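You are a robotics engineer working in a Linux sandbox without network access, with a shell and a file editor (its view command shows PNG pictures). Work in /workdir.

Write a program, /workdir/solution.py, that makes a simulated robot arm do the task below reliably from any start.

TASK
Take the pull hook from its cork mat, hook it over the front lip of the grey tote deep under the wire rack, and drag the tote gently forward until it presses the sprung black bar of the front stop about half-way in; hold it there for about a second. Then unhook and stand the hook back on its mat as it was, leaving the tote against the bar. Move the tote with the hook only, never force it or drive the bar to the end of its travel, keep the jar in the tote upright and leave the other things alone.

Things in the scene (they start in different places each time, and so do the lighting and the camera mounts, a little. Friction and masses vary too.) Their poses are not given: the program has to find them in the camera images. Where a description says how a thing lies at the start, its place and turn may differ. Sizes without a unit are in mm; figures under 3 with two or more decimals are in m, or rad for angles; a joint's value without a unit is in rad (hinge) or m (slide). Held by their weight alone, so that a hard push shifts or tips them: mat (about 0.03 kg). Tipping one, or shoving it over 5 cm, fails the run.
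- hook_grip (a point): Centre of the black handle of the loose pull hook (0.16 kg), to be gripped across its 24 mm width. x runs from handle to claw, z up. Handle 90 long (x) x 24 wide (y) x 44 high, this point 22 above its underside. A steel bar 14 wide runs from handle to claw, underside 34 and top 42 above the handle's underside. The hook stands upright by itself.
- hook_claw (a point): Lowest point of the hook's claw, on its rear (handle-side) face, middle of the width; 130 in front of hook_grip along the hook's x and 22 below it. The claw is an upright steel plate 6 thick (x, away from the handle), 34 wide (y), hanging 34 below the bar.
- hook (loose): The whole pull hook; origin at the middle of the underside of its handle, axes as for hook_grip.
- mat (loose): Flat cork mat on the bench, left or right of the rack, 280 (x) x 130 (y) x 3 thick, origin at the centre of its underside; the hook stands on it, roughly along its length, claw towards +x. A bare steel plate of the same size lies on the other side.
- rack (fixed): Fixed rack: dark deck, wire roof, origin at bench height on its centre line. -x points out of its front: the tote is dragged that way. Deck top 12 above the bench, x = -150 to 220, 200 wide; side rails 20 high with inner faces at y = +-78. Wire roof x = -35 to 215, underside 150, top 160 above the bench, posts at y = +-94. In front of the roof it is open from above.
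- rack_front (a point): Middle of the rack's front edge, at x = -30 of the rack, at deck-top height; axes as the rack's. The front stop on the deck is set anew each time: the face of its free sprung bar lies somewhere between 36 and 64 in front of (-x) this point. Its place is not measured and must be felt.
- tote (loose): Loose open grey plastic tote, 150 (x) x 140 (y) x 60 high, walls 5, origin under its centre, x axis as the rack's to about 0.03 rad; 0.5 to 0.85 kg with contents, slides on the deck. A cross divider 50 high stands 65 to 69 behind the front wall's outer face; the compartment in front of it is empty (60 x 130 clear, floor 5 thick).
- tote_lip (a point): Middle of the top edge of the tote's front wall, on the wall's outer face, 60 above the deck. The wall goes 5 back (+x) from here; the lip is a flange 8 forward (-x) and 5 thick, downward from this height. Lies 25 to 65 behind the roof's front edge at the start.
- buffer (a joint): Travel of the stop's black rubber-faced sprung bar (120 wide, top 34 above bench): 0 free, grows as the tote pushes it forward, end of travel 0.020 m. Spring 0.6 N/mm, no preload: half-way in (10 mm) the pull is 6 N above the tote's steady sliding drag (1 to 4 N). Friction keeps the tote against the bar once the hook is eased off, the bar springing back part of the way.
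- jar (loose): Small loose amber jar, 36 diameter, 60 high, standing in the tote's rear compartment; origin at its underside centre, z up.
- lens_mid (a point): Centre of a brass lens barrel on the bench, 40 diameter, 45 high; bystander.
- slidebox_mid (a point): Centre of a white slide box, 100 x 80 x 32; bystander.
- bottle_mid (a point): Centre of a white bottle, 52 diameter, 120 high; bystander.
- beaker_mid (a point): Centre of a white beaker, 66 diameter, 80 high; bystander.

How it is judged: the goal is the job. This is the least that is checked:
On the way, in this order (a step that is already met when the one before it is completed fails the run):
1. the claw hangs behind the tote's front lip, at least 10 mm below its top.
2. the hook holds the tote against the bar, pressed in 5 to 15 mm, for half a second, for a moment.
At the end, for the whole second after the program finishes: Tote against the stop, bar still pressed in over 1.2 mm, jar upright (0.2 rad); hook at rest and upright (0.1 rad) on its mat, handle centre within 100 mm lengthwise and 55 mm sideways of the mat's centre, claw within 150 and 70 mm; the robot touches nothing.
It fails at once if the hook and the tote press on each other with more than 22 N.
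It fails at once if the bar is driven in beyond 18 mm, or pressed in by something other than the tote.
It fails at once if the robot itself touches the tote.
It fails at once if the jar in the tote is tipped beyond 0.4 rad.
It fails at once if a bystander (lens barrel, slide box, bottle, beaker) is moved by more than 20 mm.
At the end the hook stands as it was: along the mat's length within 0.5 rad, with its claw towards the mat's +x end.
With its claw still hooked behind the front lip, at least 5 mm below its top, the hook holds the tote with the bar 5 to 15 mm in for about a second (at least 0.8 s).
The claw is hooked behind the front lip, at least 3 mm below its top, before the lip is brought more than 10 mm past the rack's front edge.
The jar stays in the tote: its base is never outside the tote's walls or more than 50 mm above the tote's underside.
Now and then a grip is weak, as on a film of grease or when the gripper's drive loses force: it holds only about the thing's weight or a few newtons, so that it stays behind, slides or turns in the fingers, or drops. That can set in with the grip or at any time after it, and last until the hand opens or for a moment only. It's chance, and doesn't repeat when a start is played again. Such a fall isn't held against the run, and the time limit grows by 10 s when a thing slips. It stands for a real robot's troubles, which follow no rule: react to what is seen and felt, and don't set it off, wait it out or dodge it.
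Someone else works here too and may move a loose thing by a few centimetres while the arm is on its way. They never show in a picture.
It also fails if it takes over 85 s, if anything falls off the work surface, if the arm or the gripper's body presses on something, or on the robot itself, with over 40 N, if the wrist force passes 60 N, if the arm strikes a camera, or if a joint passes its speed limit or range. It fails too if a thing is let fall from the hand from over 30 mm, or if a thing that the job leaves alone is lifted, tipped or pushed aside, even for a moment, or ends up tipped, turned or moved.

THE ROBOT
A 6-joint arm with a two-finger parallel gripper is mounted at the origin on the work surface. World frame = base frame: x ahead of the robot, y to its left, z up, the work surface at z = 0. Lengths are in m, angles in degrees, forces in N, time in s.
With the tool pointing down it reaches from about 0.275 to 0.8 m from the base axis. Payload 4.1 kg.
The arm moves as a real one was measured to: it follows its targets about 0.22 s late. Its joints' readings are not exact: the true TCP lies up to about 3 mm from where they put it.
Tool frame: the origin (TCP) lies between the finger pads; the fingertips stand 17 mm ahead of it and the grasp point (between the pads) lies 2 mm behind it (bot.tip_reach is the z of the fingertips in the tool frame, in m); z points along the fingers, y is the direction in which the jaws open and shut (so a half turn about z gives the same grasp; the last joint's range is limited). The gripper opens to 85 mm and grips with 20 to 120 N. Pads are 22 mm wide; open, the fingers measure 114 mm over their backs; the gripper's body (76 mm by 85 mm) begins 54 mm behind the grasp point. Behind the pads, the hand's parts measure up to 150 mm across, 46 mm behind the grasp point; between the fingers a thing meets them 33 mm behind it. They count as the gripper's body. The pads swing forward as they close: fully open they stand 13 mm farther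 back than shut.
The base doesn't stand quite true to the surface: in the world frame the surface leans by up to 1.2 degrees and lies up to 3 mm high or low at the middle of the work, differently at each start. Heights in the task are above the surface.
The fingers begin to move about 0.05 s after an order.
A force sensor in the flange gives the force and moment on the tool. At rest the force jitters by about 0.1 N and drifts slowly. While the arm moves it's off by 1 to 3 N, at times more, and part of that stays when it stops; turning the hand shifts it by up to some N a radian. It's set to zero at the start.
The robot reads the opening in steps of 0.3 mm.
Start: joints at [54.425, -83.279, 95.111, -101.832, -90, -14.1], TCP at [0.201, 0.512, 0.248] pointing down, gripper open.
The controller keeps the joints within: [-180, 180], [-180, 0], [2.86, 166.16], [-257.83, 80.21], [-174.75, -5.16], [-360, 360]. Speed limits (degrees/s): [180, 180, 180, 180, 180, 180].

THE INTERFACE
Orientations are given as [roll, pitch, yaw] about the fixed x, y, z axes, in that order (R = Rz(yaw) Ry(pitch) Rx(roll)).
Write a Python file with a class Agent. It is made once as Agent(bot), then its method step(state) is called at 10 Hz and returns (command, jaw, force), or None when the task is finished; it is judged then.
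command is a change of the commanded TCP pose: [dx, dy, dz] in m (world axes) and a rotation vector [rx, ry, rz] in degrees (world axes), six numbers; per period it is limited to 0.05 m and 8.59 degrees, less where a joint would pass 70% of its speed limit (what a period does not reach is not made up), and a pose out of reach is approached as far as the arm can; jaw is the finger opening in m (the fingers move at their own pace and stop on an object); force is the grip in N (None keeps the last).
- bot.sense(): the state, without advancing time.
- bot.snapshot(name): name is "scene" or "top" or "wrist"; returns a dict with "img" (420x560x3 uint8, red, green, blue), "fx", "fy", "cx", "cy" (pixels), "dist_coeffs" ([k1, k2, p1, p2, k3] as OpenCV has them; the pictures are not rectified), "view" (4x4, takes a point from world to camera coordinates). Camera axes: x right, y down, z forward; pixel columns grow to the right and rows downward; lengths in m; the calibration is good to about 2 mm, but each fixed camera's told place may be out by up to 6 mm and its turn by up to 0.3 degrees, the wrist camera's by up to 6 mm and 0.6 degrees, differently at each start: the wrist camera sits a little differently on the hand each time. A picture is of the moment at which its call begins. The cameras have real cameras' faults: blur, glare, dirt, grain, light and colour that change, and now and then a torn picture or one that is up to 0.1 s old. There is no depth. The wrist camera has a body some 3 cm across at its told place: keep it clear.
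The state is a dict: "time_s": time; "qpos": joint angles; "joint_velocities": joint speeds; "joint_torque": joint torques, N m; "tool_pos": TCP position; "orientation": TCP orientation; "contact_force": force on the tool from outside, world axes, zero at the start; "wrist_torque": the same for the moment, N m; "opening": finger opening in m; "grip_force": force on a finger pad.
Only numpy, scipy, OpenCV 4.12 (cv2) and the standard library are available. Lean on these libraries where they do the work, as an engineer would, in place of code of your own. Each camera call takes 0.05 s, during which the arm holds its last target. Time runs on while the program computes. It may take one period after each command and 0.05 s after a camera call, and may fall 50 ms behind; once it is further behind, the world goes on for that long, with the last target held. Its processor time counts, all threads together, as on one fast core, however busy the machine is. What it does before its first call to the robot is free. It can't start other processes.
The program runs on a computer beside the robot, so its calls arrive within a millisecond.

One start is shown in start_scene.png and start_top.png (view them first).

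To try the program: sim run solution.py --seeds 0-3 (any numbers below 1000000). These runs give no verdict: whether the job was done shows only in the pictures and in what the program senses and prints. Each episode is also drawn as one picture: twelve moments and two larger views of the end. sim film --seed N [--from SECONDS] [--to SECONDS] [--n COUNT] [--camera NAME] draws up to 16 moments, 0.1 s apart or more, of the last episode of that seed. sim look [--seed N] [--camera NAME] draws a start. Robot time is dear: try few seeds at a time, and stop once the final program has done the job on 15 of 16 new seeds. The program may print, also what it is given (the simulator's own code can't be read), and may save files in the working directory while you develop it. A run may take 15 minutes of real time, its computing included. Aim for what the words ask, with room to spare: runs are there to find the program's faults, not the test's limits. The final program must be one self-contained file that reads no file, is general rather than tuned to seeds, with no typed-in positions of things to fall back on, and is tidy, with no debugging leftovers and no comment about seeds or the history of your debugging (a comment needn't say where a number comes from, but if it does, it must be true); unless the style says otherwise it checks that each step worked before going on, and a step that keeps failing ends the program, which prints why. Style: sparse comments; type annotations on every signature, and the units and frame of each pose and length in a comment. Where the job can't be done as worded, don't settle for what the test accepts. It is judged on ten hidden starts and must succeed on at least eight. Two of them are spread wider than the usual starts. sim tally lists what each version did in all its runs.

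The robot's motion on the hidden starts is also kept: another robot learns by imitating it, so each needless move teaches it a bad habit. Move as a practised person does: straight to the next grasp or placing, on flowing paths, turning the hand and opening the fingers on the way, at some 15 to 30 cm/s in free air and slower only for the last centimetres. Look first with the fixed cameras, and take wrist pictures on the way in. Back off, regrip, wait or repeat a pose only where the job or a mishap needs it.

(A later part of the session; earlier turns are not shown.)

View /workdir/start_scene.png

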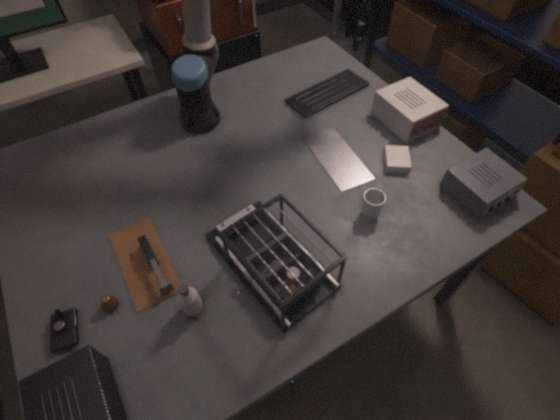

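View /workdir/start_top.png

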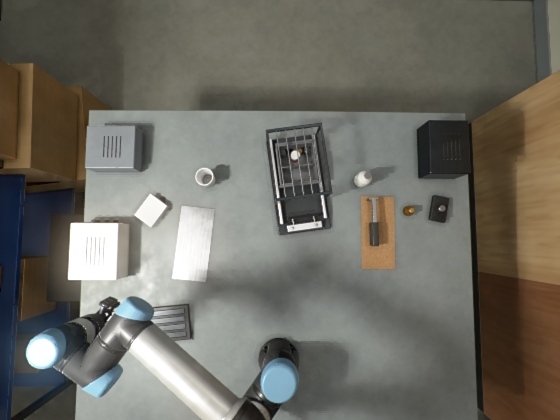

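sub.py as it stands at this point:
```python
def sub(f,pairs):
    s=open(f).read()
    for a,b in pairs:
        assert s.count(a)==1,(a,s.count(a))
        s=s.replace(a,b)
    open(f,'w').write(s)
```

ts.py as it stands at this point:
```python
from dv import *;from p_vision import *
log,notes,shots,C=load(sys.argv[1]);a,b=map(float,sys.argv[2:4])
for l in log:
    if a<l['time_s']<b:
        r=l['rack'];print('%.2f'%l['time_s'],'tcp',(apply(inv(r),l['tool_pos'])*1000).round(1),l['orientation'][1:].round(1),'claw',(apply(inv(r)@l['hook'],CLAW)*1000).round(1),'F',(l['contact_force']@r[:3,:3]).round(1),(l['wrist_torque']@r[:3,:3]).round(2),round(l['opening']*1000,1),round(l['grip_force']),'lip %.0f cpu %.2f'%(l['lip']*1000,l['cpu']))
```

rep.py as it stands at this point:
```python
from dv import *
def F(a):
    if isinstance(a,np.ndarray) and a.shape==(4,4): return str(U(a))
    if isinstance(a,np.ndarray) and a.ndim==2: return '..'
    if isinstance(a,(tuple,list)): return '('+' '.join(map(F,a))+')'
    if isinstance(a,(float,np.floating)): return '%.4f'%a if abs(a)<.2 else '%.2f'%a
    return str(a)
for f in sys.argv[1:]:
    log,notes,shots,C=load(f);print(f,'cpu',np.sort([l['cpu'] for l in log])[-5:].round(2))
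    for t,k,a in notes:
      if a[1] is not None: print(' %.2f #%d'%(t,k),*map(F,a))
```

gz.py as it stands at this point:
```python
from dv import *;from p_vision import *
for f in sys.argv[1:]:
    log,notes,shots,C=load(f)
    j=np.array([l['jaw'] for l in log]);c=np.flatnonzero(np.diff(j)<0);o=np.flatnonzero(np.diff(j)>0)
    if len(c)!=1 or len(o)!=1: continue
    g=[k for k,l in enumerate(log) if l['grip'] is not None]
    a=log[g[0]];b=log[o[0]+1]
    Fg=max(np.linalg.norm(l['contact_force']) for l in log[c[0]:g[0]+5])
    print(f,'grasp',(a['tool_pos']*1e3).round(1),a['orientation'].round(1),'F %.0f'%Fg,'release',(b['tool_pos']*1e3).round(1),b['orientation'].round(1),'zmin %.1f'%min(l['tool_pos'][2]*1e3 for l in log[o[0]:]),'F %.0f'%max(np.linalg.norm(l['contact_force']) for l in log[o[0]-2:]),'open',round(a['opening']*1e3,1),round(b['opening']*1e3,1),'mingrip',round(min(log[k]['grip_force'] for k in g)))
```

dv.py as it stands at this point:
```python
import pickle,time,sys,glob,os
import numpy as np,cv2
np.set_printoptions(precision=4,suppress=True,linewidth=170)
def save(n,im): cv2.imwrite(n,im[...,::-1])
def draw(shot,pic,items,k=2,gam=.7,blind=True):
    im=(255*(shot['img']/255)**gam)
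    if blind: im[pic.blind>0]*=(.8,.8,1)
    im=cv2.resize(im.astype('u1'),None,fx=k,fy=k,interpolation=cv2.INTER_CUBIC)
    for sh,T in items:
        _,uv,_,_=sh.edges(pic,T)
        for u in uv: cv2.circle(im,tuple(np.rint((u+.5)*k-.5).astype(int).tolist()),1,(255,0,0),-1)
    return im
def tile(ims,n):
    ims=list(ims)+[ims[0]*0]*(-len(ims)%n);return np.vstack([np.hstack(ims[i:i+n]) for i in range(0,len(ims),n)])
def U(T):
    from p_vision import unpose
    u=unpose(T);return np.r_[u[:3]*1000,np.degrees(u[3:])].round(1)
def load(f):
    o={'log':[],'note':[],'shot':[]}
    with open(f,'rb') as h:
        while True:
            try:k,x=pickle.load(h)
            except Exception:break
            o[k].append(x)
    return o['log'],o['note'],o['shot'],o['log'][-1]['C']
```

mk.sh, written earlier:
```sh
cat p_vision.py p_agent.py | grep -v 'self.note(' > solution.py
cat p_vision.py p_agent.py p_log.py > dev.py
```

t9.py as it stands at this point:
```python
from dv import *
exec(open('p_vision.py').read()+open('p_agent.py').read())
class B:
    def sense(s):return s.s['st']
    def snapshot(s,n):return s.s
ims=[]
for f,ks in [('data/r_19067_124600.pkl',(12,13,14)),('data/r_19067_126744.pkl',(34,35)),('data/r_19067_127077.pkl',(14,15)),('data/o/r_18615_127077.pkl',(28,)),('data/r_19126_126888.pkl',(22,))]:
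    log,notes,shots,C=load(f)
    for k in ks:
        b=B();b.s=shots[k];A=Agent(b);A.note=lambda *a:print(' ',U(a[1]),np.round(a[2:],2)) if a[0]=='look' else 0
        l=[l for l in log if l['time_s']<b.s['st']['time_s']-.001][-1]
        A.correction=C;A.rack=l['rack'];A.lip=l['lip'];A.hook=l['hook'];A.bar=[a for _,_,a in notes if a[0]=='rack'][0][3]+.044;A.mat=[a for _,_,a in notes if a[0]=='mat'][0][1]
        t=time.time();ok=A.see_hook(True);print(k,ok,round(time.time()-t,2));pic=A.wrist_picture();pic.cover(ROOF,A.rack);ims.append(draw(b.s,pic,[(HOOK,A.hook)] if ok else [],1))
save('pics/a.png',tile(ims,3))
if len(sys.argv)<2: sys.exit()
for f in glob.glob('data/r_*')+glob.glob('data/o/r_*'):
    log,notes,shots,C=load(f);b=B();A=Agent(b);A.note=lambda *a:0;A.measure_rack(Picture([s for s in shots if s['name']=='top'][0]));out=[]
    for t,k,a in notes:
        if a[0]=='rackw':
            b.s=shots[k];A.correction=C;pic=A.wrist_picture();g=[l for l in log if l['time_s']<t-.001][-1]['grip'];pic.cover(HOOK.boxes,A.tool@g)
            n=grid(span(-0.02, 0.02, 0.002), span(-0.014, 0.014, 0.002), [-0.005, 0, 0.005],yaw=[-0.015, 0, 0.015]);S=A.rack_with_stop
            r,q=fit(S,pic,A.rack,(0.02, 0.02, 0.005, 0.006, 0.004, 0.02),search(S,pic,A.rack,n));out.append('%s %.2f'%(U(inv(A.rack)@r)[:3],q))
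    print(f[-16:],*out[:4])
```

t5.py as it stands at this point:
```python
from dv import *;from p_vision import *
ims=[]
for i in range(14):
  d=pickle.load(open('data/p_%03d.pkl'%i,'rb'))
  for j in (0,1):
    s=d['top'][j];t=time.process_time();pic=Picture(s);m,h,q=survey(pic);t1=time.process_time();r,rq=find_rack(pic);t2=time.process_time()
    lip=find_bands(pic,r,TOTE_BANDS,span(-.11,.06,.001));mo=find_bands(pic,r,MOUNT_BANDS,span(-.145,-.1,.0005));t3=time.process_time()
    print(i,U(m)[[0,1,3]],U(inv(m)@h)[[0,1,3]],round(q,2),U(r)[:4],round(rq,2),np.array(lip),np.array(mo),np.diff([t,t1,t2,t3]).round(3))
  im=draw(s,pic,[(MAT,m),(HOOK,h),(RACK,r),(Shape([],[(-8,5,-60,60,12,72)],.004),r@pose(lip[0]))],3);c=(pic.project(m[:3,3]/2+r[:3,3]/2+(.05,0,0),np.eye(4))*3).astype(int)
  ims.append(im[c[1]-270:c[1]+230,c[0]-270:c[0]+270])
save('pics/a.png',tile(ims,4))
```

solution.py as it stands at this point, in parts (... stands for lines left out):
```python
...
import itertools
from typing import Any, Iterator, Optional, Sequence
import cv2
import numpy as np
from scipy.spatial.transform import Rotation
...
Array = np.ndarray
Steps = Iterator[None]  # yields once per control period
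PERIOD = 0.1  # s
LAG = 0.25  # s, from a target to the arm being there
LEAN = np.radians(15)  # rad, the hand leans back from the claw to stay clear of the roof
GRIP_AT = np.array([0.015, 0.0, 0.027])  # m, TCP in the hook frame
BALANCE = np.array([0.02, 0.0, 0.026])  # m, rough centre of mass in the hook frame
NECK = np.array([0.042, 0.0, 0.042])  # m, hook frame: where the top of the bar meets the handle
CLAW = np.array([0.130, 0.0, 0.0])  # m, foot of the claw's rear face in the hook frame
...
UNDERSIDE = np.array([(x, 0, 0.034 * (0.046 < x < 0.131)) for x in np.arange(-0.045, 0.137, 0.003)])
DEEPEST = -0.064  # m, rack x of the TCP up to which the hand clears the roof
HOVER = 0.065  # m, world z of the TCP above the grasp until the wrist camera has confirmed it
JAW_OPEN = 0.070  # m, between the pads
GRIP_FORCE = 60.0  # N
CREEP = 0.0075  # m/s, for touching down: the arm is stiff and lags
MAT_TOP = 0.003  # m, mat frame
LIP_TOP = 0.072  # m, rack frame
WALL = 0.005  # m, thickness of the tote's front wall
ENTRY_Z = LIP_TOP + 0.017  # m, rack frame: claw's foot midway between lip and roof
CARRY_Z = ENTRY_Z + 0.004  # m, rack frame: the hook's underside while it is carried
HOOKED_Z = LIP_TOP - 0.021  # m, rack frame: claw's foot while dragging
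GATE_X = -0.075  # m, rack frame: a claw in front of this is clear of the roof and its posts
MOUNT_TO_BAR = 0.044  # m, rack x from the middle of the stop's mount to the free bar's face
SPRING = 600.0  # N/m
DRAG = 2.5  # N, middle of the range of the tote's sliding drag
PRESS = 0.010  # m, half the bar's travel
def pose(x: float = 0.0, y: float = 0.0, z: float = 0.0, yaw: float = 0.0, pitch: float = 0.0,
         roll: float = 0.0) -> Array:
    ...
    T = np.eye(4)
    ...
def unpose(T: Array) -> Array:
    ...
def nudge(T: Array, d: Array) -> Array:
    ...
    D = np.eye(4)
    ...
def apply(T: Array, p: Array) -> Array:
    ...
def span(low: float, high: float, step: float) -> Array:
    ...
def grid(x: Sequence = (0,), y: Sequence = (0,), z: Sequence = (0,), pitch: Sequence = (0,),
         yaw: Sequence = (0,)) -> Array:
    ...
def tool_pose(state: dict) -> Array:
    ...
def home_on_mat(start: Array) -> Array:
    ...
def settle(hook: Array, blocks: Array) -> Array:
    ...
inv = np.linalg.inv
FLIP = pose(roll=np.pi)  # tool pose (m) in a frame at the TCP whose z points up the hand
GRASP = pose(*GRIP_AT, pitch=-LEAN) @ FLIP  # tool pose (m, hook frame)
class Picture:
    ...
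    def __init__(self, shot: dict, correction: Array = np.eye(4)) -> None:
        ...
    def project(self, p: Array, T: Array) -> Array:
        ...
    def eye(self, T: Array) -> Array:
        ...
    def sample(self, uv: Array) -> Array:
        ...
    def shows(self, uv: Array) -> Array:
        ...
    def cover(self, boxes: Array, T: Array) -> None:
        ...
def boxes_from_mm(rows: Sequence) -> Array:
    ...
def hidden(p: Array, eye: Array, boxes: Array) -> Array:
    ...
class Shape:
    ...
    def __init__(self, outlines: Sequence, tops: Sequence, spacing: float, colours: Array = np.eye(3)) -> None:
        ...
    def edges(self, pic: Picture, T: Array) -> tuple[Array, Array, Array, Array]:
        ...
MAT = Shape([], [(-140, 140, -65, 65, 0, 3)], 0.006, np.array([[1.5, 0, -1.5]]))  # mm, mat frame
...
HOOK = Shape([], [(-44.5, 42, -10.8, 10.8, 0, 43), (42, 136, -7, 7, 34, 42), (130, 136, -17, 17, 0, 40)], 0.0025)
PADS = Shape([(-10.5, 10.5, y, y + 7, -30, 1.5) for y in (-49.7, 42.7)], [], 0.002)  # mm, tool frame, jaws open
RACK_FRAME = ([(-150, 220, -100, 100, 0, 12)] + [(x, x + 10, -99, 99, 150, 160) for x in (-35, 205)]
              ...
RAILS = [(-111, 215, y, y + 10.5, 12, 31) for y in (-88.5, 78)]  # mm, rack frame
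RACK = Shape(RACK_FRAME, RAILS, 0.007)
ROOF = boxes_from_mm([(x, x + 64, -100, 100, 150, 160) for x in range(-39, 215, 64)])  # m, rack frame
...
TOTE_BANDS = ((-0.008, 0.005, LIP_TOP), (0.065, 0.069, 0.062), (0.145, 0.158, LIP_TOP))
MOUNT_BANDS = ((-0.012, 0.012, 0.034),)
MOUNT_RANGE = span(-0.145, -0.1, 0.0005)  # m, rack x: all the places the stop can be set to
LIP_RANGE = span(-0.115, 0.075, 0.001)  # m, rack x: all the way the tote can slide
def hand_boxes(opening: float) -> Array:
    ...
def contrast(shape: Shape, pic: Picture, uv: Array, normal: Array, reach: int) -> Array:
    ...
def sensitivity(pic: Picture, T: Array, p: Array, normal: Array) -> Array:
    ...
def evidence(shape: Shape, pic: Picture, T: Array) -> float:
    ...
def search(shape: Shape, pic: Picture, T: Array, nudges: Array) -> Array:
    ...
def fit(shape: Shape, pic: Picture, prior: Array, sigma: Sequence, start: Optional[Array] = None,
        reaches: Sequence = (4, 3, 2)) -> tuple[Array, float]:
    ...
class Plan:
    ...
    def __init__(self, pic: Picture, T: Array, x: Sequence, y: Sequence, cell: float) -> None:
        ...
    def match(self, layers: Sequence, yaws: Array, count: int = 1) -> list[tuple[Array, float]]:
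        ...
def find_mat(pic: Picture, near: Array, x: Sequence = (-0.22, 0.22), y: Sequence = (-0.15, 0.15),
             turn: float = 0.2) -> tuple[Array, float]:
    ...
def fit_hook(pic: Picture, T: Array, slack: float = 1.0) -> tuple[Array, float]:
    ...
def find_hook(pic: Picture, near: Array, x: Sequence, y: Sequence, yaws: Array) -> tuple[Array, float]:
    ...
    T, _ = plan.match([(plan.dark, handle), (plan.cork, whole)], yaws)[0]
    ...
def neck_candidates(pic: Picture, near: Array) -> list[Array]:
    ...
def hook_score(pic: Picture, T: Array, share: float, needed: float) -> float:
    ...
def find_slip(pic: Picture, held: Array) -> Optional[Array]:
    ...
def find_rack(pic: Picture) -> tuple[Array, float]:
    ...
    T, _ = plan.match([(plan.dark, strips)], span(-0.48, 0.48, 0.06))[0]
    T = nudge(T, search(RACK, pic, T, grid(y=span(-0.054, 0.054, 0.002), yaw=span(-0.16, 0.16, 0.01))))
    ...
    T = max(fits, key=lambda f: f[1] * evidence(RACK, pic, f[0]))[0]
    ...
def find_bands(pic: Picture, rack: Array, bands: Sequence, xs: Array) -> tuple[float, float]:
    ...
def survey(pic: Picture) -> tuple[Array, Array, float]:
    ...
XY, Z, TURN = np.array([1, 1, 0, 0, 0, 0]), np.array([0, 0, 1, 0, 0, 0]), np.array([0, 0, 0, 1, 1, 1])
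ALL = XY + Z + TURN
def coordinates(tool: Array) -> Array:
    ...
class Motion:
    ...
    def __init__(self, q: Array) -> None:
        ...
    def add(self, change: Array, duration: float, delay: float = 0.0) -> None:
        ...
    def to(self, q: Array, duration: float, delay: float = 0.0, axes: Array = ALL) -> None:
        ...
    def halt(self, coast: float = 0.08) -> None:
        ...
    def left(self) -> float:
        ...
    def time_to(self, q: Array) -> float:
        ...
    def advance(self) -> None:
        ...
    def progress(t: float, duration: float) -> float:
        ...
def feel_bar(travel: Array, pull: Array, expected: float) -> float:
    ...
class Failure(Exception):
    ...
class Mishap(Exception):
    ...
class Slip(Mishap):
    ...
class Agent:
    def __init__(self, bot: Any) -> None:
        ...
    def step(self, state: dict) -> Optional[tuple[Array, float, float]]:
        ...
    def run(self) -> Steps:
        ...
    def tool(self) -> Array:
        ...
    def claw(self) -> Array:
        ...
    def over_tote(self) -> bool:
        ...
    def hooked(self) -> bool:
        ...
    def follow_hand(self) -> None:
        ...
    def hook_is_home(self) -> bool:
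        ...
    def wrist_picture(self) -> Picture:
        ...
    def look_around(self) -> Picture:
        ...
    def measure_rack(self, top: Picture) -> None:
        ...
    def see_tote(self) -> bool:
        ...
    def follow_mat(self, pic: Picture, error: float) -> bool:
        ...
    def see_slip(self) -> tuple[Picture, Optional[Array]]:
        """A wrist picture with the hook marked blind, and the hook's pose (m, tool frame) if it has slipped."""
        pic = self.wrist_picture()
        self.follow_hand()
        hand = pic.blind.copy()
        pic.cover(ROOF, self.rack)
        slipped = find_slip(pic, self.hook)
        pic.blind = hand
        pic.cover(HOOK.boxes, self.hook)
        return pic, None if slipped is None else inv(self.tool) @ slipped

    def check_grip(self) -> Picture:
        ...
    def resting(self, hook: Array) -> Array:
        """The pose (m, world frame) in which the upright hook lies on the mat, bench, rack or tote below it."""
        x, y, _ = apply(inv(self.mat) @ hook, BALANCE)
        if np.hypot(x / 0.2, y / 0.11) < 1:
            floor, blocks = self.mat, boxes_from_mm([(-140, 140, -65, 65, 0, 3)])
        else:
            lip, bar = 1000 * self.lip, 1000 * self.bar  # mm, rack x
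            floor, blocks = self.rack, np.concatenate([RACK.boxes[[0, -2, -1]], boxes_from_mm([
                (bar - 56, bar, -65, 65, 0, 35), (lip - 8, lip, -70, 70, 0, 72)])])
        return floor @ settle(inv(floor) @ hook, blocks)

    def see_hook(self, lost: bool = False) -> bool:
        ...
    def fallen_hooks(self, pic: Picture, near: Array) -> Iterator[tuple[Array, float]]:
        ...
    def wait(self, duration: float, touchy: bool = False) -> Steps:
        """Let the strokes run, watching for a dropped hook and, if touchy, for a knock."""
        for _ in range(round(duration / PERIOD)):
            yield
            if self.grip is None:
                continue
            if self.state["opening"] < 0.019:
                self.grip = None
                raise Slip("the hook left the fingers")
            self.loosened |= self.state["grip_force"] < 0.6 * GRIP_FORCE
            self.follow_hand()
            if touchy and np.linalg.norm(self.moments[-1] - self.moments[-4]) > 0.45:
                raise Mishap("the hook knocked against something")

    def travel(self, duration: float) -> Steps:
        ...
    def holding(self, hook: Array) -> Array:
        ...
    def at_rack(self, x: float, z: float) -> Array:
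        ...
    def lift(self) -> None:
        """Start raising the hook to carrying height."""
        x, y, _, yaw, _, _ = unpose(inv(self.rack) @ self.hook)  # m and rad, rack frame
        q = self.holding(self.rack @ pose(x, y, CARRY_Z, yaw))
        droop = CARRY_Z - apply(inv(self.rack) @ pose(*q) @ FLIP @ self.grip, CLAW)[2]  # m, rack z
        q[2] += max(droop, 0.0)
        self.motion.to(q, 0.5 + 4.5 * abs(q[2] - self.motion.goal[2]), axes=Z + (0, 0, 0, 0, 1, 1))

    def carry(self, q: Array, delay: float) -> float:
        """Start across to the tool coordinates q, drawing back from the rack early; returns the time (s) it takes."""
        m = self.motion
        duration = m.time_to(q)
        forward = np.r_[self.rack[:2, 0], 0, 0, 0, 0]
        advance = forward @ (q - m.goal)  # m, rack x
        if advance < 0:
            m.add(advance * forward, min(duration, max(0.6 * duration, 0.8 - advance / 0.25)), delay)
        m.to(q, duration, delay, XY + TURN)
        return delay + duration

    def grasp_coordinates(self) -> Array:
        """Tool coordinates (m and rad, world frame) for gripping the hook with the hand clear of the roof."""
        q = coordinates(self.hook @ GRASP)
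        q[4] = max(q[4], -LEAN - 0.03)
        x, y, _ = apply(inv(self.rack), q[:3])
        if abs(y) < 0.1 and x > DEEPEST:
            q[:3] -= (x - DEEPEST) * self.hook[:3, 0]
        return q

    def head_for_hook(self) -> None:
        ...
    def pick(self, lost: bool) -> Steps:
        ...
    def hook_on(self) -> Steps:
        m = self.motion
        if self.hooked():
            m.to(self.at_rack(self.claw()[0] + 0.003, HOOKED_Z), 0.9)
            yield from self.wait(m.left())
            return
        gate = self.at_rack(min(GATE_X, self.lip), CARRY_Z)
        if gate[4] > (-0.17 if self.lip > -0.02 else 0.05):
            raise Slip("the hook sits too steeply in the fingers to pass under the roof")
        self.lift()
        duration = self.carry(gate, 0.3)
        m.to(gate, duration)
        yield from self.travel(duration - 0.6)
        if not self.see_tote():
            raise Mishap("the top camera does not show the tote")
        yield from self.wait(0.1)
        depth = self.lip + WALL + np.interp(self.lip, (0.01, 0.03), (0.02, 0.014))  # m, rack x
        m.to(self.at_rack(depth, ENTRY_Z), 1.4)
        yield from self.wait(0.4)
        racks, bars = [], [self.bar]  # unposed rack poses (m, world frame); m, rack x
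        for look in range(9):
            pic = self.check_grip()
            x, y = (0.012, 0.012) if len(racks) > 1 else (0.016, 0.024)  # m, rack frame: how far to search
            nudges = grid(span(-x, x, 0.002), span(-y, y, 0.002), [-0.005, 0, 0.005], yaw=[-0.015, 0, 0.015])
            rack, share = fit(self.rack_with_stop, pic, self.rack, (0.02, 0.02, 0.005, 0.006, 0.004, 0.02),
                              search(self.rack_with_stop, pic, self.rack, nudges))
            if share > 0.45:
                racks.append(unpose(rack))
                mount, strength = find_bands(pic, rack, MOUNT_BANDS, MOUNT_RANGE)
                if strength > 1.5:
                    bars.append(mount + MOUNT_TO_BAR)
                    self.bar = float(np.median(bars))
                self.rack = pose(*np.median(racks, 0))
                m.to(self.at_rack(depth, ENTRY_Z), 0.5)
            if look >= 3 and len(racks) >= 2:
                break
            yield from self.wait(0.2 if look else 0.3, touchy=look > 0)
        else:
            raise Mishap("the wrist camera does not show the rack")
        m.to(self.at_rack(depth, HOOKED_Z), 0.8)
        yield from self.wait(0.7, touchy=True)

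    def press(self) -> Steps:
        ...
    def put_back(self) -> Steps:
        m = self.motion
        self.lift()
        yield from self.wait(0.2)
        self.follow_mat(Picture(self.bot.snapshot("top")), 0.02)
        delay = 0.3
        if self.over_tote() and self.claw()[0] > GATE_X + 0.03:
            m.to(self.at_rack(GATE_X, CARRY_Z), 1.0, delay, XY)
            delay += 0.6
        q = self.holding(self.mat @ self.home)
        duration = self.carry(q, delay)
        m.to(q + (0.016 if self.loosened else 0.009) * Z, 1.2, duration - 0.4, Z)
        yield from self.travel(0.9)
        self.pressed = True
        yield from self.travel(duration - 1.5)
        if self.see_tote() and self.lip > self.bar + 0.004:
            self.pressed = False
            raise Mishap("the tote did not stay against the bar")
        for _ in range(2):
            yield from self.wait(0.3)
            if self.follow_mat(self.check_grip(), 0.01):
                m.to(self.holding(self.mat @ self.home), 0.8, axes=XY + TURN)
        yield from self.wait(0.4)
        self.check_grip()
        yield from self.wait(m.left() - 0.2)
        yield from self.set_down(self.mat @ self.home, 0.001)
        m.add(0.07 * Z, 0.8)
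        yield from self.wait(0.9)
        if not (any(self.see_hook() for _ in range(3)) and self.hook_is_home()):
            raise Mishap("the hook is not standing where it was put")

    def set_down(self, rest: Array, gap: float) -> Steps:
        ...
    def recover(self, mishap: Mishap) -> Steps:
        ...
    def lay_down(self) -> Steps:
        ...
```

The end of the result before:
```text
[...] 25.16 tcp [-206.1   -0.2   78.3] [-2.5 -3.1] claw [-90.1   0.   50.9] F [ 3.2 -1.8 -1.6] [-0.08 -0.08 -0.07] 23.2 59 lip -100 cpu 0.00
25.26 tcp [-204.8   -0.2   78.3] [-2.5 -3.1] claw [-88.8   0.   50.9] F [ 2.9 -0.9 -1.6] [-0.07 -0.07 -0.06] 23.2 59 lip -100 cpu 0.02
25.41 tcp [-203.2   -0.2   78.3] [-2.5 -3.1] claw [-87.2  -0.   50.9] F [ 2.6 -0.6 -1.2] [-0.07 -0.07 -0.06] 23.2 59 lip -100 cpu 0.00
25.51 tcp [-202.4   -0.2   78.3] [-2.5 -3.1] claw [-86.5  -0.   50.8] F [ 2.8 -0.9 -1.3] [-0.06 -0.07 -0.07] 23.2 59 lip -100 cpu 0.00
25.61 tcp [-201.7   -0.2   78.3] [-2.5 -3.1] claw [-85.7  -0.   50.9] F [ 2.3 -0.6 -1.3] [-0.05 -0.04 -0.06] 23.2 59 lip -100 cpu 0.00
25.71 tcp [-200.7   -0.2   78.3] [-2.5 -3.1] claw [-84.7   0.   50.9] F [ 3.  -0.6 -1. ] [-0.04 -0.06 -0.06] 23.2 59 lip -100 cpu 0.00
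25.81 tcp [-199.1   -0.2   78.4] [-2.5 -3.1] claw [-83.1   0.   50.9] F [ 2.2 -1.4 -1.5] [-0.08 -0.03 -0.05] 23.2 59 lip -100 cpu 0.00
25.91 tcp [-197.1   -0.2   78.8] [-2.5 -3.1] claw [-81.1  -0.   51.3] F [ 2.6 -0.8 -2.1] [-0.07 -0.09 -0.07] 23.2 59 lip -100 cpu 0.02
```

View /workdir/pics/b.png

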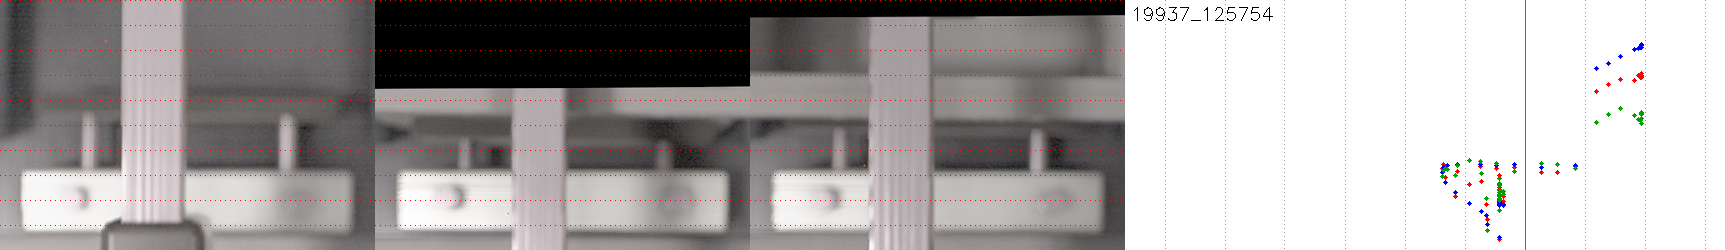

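```bash
cd /workdir && export OPENBLAS_NUM_THREADS=1 && python3 - <<'E'
from sub import sub
sub('p_agent.py',[
('''            self.follow_hand()
            if touchy and np''','''            self.follow_hand()
            if touchy and self.state["grip_force"] < 0.15 * GRIP_FORCE:
                raise Slip("the grip gave way")
            if touchy and np'''),
("if touchy, for a knock.","if touchy, for a slack grip or a knock."),
('''    def carry(self, q: Array, delay: float) -> float:
        """Start across to the tool coordinates q, drawing back from the rack early; returns the time (s) it takes."""''',
'''    def leave_rack(self) -> float:
        """Start raising the hook and drawing it from under the roof; returns the time (s) until it is clear."""
        self.lift()
        x, y, _ = self.claw()  # m, rack frame
        if x < GATE_X + 0.025 or abs(y) > 0.08:
            return 0.5
        self.motion.to(self.at_rack(GATE_X, CARRY_Z), 1.2, 0.5, XY)
        return 1.3

    def carry(self, q: Array, delay: float) -> float:
        """Start across to the tool coordinates q, curving away from the rack; returns the time (s) it takes."""'''),
('''        if advance < 0:
            m.add(advance * forward, min(duration, max(0.6 * duration, 0.8 - advance / 0.25)), delay)
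''','''        part = min(duration, max(0.6 * duration, 0.8 + abs(advance) / 0.25))
        m.add(advance * forward, part, delay if advance < 0 else delay + duration - part)
'''),
('''        self.lift()
        yield from self.wait(0.2)
        self.follow_mat(Picture(self.bot.snapshot("top")), 0.02)
        delay = 0.3
        if self.over_tote() and self.claw()[0] > GATE_X + 0.03:
            m.to(self.at_rack(GATE_X, CARRY_Z), 1.0, delay, XY)
            delay += 0.6
        q = self.holding(self.mat @ self.home)
        duration = self.carry(q, delay)
''','''        delay = self.leave_rack()
        yield from self.wait(0.2)
        self.follow_mat(Picture(self.bot.snapshot("top")), 0.02)
        q = self.holding(self.mat @ self.home)
        duration = self.carry(q, delay - 0.2)
'''),
('''            self.lift()
            x, y, _ = self.claw()
            if x > GATE_X and abs(y) < 0.08:
                m.to(self.at_rack(GATE_X, CARRY_Z), 1.2, 0.6, XY)
''','''            self.leave_rack()
'''),
('''            self.lift()
            yield from self.wait(self.carry(self.holding(self.mat @ self.home), 0.3) - 0.4)
''','''            delay = self.leave_rack()
            yield from self.wait(self.carry(self.holding(self.mat @ self.home), delay) - 0.4)
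'''),
("        x, y, _ = apply(inv(self.mat) @ hook, BALANCE)\n","        x, y, _ = apply(inv(self.mat) @ hook, BALANCE)  # m, mat frame\n"),
("        x, y, _ = apply(inv(self.rack), q[:3])\n","        x, y, _ = apply(inv(self.rack), q[:3])  # m, rack frame\n"),
])
E
sh mk.sh; awk 'length>120{print FILENAME": "FNR" "length}' solution.py; mv data/r_* data/o/; (cat dev.py; echo "MODES={572:'over'}"; cat p_hack.py) > hack.py; sim run hack.py --seeds 1; sim run dev.py --seeds 30-33
```

```text
seed 1: ran (17.44 s, 1.19 s of it while the program computed)
  peaks (forces smoothed over 0.04 s; joint_speed as a share of its limit): {'wrist_N': 12.67, 'joint_speed': 0.4}
  printed:
    /workdir/data/r_20037_127077.pkl
    5.0 s: the hook slipped in the fingers
    5.1 s: the hook left the fingers
    9.1 s: the hook slipped in the fingers
    9.2 s: the hook left the fingers
    hack over 15.6 [ 0.023 -0.     0.089]
    15.7 s: the grip gave way
    16.1 s: the hook left the fingers
    Stopped: too many mishaps; the last: the hook left the fingers
    END pressed-in mm -96.0 hook on mat [  79. -260.   12.]
seed 1 drawn, picture: /workdir/pics/film_43_1.png
1 run
seed 30: ran (21.02 s, 0.32 s of it while the program computed)
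  peaks (forces smoothed over 0.04 s; joint_speed as a share of its limit): {'wrist_N': 18.42, 'joint_speed': 0.28}
  printed:
    /workdir/data/r_20092_123187.pkl
    12.5 s: held the tote 10 mm past the felt touch of the bar, pulling 7.4 N
    19.6 s: done; the hook stands 51 mm along and 17 mm across from the mat's centre, turned -0.08 rad
    END pressed-in mm 5.5 hook on mat [-51.  17.  -4.]
seed 31: ran (23.22 s, 0.22 s of it while the program computed)
  peaks (forces smoothed over 0.04 s; joint_speed as a share of its limit): {'wrist_N': 10.02, 'joint_speed': 0.28}
  printed:
    /workdir/data/r_20092_125145.pkl
    14.7 s: held the tote 10 mm past the felt touch of the bar, pulling 8.6 N
    21.9 s: done; the hook stands 28 mm along and 20 mm across from the mat's centre, turned 0.03 rad
    END pressed-in mm 6.5 hook on mat [-28.  20.   2.]
seed 32: ran (24.94 s, 0.24 s of it while the program computed)
  peaks (forces smoothed over 0.04 s; joint_speed as a share of its limit): {'wrist_N': 8.79, 'joint_speed': 0.32}
  printed:
    /workdir/data/r_20092_126270.pkl
    15.6 s: held the tote 10 mm past the felt touch of the bar, pulling 6.1 N
    23.6 s: done; the hook stands 25 mm along and 15 mm across from the mat's centre, turned -0.11 rad
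    END pressed-in mm 42.5 hook on mat [-25. -15.  -6.]
seed 33: ran (23.77 s, 0.17 s of it while the program computed)
  peaks (forces smoothed over 0.04 s; joint_speed as a share of its limit): {'wrist_N': 9.29, 'joint_speed': 0.54}
  printed:
    /workdir/data/r_20092_126803.pkl
    13.8 s: held the tote 10 mm past the felt touch of the bar, pulling 8.6 N
    22.4 s: done; the hook stands 53 mm along and 21 mm across from the mat's centre, turned -0.13 rad
    END pressed-in mm 6.0 hook on mat [ 53. -21. 173.]
seed 30 drawn, picture: /workdir/pics/film_47_30.png
seed 31 drawn, picture: /workdir/pics/film_47_31.png
seed 32 drawn, picture: /workdir/pics/film_47_32.png
seed 33 drawn, picture: /workdir/pics/film_47_33.png
4 run
```

```bash
cd /workdir && export OPENBLAS_NUM_THREADS=1 && python3 ts.py data/r_20037_127077.pkl 4 5.3 | cut -c1-170; python3 ts.py data/r_20037_127077.pkl 8.1 9.4 | cut -c1-170; python3 rep.py data/r_20092_126270.pkl | cut -c1-150;python3 gz.py data/r_20092*; for f in data/r_2009* data/o/r_1977* data/o/r_1978* data/o/r_188* data/o/r_186*; do python3 rep.py $f | grep ' lip ' | tr '\n' ' '; echo; done
```

```text
4.08 tcp [-128.6  266.5   33.2] [-14.5 -10. ] claw [-19.  231.9   4.3] F [-5.8  1.8 -1. ] [ 0.14  0.42 -0.03] 49.4 0 lip 12 cpu 0.00
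4.18 tcp [-128.6  266.5   32.4] [-14.5 -10. ] claw [-19.  231.9   4.3] F [-5.6  1.4 -0.8] [ 0.13  0.41 -0.03] 34.3 0 lip 12 cpu 0.00
4.28 tcp [-128.4  266.5   32.3] [-14.6 -10. ] claw [-19.  231.9   4.3] F [-10.    1.8   5.8] [ 0.03  1.12 -0.09] 23.2 60 lip 12 cpu 0.00
4.38 tcp [-128.4  266.6   32.2] [-14.6 -10. ] claw [-16.1 231.5   4.1] F [-11.5   1.3   9.1] [-0.22  1.32 -0.19] 23.2 60 lip 12 cpu 0.01
4.53 tcp [-128.4  266.6   32.1] [-14.6 -10. ] claw [-16.1 231.5   4. ] F [-5.1  1.7 -0.8] [ 0.12  0.14 -0.02] 23.7 32 lip 12 cpu 0.00
4.63 tcp [-128.6  266.6   32.4] [-14.5 -10. ] claw [-16.2 231.5   4.1] F [-5.2  2.  -1.4] [ 0.26  0.4  -0.01] 23.9 5 lip 12 cpu 0.00
4.73 tcp [-128.7  266.6   34.7] [-14.5 -10. ] claw [-16.3 231.5   6.5] F [-5.2  2.1 -1.4] [0.33 0.4  0.01] 23.9 4 lip 12 cpu 0.00
4.83 tcp [-128.6  266.5   41.2] [-14.5 -10. ] claw [-16.3 231.5  12.9] F [-5.5  2.1 -1.4] [0.31 0.39 0.02] 23.9 3 lip 12 cpu 0.00
4.93 tcp [-128.7  266.4   52.6] [-14.6  -9.9] claw [-17.4 230.9   5.4] F [-5.8  2.2 -1.8] [0.36 0.37 0.01] 23.9 3 lip 12 cpu 0.04
5.13 tcp [-130.2  264.5   78.1] [-14.7  -9.8] claw [-17.4 230.9   5.4] F [-5.   1.4 -0.3] [ 0.14  0.4  -0.03] 6.8 0 lip 12 cpu 0.00
5.23 tcp [-131.2  263.7   85.7] [-14.7  -9.8] claw [-17.4 230.9   5.4] F [-5.4  2.7 -0.8] [ 0.13  0.42 -0.02] 6.6 0 lip 12 cpu 0.00
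8.18 tcp [-128.   266.5   33.7] [-14.4 -10. ] claw [-18.5 231.8   4.5] F [-5.2  1.3 -0.5] [ 0.13  0.4  -0.04] 49.4 0 lip 12 cpu 0.00
8.28 tcp [-128.   266.5   32.9] [-14.4 -10. ] claw [-18.5 231.8   4.5] F [-6.1  1.6 -0.4] [ 0.14  0.39 -0.03] 34.3 0 lip 12 cpu 0.00
8.38 tcp [-127.9  266.5   32.7] [-14.4 -10. ] claw [-18.5 231.8   4.5] F [-10.4   1.5   7.5] [-0.    1.15 -0.09] 23.2 60 lip 12 cpu 0.00
8.48 tcp [-127.9  266.5   32.7] [-14.4 -10. ] claw [-16.1 231.6   4.1] F [-11.9   0.9   9.8] [-0.27  1.35 -0.19] 23.2 60 lip 12 cpu 0.02
8.63 tcp [-127.9  266.5   32.6] [-14.4 -10. ] claw [-16.1 231.6   4. ] F [-5.2  1.5  0.2] [ 0.11  0.11 -0.01] 23.7 32 lip 12 cpu 0.00
8.73 tcp [-128.1  266.5   32.8] [-14.4 -10. ] claw [-16.3 231.6   4.1] F [-5.5  1.4 -2. ] [ 0.18  0.42 -0.03] 23.9 11 lip 12 cpu 0.00
8.83 tcp [-128.1  266.5   35.1] [-14.4 -10. ] claw [-16.4 231.6   6.4] F [-5.8  1.3 -1.9] [ 0.22  0.44 -0.02] 23.9 10 lip 12 cpu 0.00
8.93 tcp [-128.1  266.5   41.6] [-14.4 -10. ] claw [-16.4 231.6  12.9] F [-6.3  1.9 -3.6] [ 0.24  0.45 -0.02] 23.9 8 lip 12 cpu 0.00
9.03 tcp [-128.1  266.4   53. ] [-14.5 -10. ] claw [-17.4 231.    5.3] F [-5.3  1.8 -2.6] [0.29 0.4  0.  ] 23.7 8 lip 12 cpu 0.04
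9.23 tcp [-129.6  264.5   78.5] [-14.7  -9.9] claw [-17.4 231.    5.3] F [-5.2  1.5 -0.4] [ 0.14  0.41 -0.03] 5.5 0 lip 12 cpu 0.00
9.33 tcp [-130.6  263.7   86.2] [-14.7  -9.8] claw [-17.4 231.    5.3] F [-5.8  1.2 -0.4] [ 0.13  0.41 -0.04] 6.3 0 lip 12 cpu 0.00
data/r_20092_126270.pkl cpu [0.06 0.06 0.09 0.15 0.52]
 0.00 #0 cal [ 1.7 -1.2 -1.7  0.  -0.  -0. ] 0.69
 0.00 #1 survey [ 462.5 -379.     0.    -4.9    0.     0. ] [ 438.6 -393.     3.   -11.    -0.     0. ] 0.90
 0.00 #1 rack [602.3  96.9   2.6  -3.2  -0.1   0. ] 0.87 -0.1165 4.00
 3.94 #2 mat [ 462.3 -386.8    0.6   -5.1   -0.1    0.1] 1.00
 3.94 #2 look [ 438.  -399.2    3.4  -12.5   -0.1    0.1] 0.23
 4.29 #3 mat [ 462.9 -386.9    1.3   -5.1   -0.3    0.1] 1.00
 4.29 #3 look [ 439.  -397.1    4.2  -13.7   -0.3    0.2] 0.24
 4.64 #4 mat [ 462.7 -387.3    2.    -5.1   -0.5    0.2] 1.00
 4.64 #4 look [ 438.9 -398.2    4.7  -13.2   -0.4    0.3] 0.27
 4.89 #5 mat [ 462.9 -387.4    1.9   -5.2   -0.6    0.3] 1.00
 4.89 #5 look [ 439.5 -398.4    3.8  -13.1   -0.6    0.4] 0.29
 6.14 #6 grip [-0.2  0.  -0.5  0.   0.   0. ] [ 0.9  0.8 -1.5 -0.2  0.1 -0. ] 0.90
 8.59 #11 lip 0.0240 2.86
 9.14 #12 rackw [601.7  88.    2.6  -2.9  -0.1   0.1] 0.76
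 9.14 #12 mount -0.1165 3.73
 9.49 #13 rackw [601.7  88.    2.9  -2.9  -0.    0. ] 0.70
 9.49 #13 mount -0.1165 3.54
 9.74 #14 rackw [602.5  87.6   3.6  -3.4  -0.    0.3] 0.63
 9.74 #14 mount -0.1170 2.69
 9.99 #15 rackw [602.7  87.8   3.4  -3.7  -0.3   0.5] 0.68
 9.99 #15 mount -0.1165 0.78
 15.59 #29 felt .. 0.0675 0.0683 6.11
 17.34 #32 mat [ 462.4 -378.4    0.4   -4.6   -0.6    0.4] 1.00
 19.74 #36 lip -0.1150 3.34
 19.74 #37 lip -0.1150 3.27
 20.14 #38 mat [ 462.1 -387.7    1.8   -5.    -0.7    0.3] 1.00
 20.49 #39 mat [ 462.4 -387.7    2.4   -5.1   -0.7    0.4] 1.00
 23.59 #41 mat [ 462.8 -387.7    1.8   -5.1   -0.7    0.4] 1.00
 23.59 #41 look [ 436.1 -400.     3.8  -11.3   -0.6    0.4] 0.29
data/r_20092_123187.pkl grasp [373.7 258.5  25.3] [179.8 -15.9   1.9] F 17 release [372.6 257.9  26.6] [179.9 -16.2   2.3] zmin 26.4 F 3 open 23.2 23.2 mingrip 59
data/r_20092_125145.pkl grasp [ 503.7 -336.4   31.9] [179.9 -15.7   6.2] F 8 release [ 501.8 -343.7   33.1] [179.9 -16.    7.4] zmin 32.9 F 3 open 23.2 23.2 mingrip 59
data/r_20092_126270.pkl grasp [ 453.4 -401.9   31.8] [-179.8  -15.5  -13.3] F 8 release [ 449.7 -404.6   33. ] [-179.6  -15.7  -11.2] zmin 32.8 F 4 open 23.2 23.2 mingrip 59
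data/r_20092_126803.pkl grasp [453.4 206.5  31.4] [-179.4  -15.3  156.5] F 9 release [451.7 206.7  32.7] [-179.5  -15.6  171.5] zmin 32.5 F 3 open 23.2 23.2 mingrip 59
 5.78 #9 lip 0.0090 5.82  15.78 #31 lip -0.0750 5.46 
 7.57 #9 lip 0.0280 6.56  18.07 #33 lip -0.0820 6.16 
 8.59 #11 lip 0.0240 2.86  19.74 #36 lip -0.1150 3.34  19.74 #37 lip -0.1150 3.27 
 7.28 #12 lip 0.0000 7.34  18.62 #37 lip -0.0850 5.19 
 7.50 #12 lip 0.0300 4.13  19.30 #38 lip -0.0810 3.96 
 8.66 #11 lip 0.0210 4.17  19.71 #36 lip -0.0820 3.95 
 6.81 #11 lip -0.0030 3.14  17.71 #35 lip -0.0880 4.45 
 7.56 #12 lip 0.0190 5.72  19.26 #38 lip -0.0900 6.74 
 7.58 #10 lip 0.0240 6.27 
 7.64 #10 lip -0.0040 5.77  18.34 #34 lip -0.1010 7.70 
 5.68 #9 lip -0.0030 7.38  15.28 #31 lip -0.0760 7.92 
 9.02 #12 lip 0.0170 7.77  20.47 #37 lip -0.0730 7.85 
 5.83 #9 lip 0.0120 7.47  5.83 #10 lip 0.0120 7.50 
 16.18 #26 lip 0.0050 6.10  16.18 #27 lip 0.0050 6.07 
 5.76 #9 lip 0.0230 8.02  5.76 #10 lip 0.0230 8.00 
 9.27 #12 lip 0.0220 6.03  9.27 #13 lip 0.0210 6.07
```

```bash
cd /workdir && export OPENBLAS_NUM_THREADS=1 && cat > lp.py <<'E'
from dv import *;from solution import *
for f in sys.argv[1:]:
    log,notes,shots,C=load(f)
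    r=[n for n in notes if n[2][0]=='rack'][-1];rack=r[2][1];bar=r[2][3]+.044;out=[]
    for k in [r[1]]+[n[1] for n in notes if n[2][0]=='lip']:
        pic=Picture(shots[k]);xs=span(bar-.021,.075,.001)
        x,s=find_bands(pic,rack,TOTE_BANDS,xs)
        o=max([find_bands(pic,rack,TOTE_BANDS,p) for p in (xs[xs<x-.007],xs[xs>x+.007]) if len(p)>2],key=lambda a:a[1])
        out.append('%4.0f %.1f (%4.0f %.1f)'%(x*1e3,s,o[0]*1e3,o[1]))
    print(f[-16:-4],'bar %.0f'%(bar*1e3),' | '.join(out))
E
python3 lp.py data/r_2009* data/o/r_1977* data/o/r_1978* data/o/r_188* data/o/r_186*; python3 - <<'E'
from dv import *
log,notes,shots,C=load('data/r_20092_126270.pkl')
save('pics/a.png',np.hstack([cv2.resize(shots[k]['img'][90:260,170:320],None,fx=4,fy=4,interpolation=cv2.INTER_CUBIC) for k in (1,11,36)]))
E
```

View /workdir/pics/a.png

```text
20092_123187 bar -69   10 5.9 (  58 2.0) |   10 5.9 (  58 1.9) |  -75 5.3 (  75 2.9)
20092_125145 bar -75   29 7.6 ( -61 4.1) |   29 6.6 (  -8 1.4) |  -82 6.2 (  72 4.1)
20092_126270 bar -72   25 2.9 (  59 1.2) |   25 2.9 (  59 1.2) |  -80 2.6 (  73 1.4) |  -80 2.6 (  73 1.3)
20092_126803 bar -79    0 7.3 ( -89 2.9) |    0 7.3 (  67 2.2) |  -85 5.2 (  68 3.5)
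19779_126667 bar -77   30 4.1 (  -5 2.2) |   30 4.1 (  -5 2.2) |  -81 4.0 (  71 2.4)
19779_128660 bar -74   21 4.1 ( -15 2.3) |   21 4.2 ( -15 2.3) |  -82 3.9 (  67 2.9)
19780_124301 bar -79   -2 3.2 (  66 1.5) |   -2 3.1 (  67 1.5) |  -88 4.4 (  66 2.9)
19780_127863 bar -81   19 5.7 ( -68 3.0) |   19 5.8 ( -68 2.8) |  -89 6.8 (  65 4.0)
18838_123818 bar -84   24 6.2 ( -10 2.5) |   24 6.2 ( -10 2.5)
18838_125754 bar -89   -3 5.6 ( -71 1.9) |   -3 5.6 ( -71 2.0) | -100 7.9 (  55 4.3)
18838_127322 bar -70   -2 7.3 (  64 2.6) |   -2 7.3 (  64 2.6) |  -76 8.0 (  75 3.0)
18838_127448 bar -67   16 8.1 ( -73 2.8) |   17 7.8 ( -24 2.1) |  -73 7.9 (  75 2.5)
18615_127077 bar -84   13 7.3 ( -75 2.9) |   13 7.5 ( -75 3.2) |   13 7.5 ( -75 3.3)
18617_126744 bar -76    5 6.1 ( -32 1.4) |    5 6.1 ( -32 1.3) |    5 6.1 (  67 1.3)
18617_126888 bar -78   23 8.0 ( -64 2.7) |   23 8.0 ( -65 2.8) |   23 8.0 ( -66 2.7)
18617_126953 bar -90   21 6.0 (  55 2.2) |   22 6.0 (  55 2.2) |   21 6.1 (  55 2.2)
```

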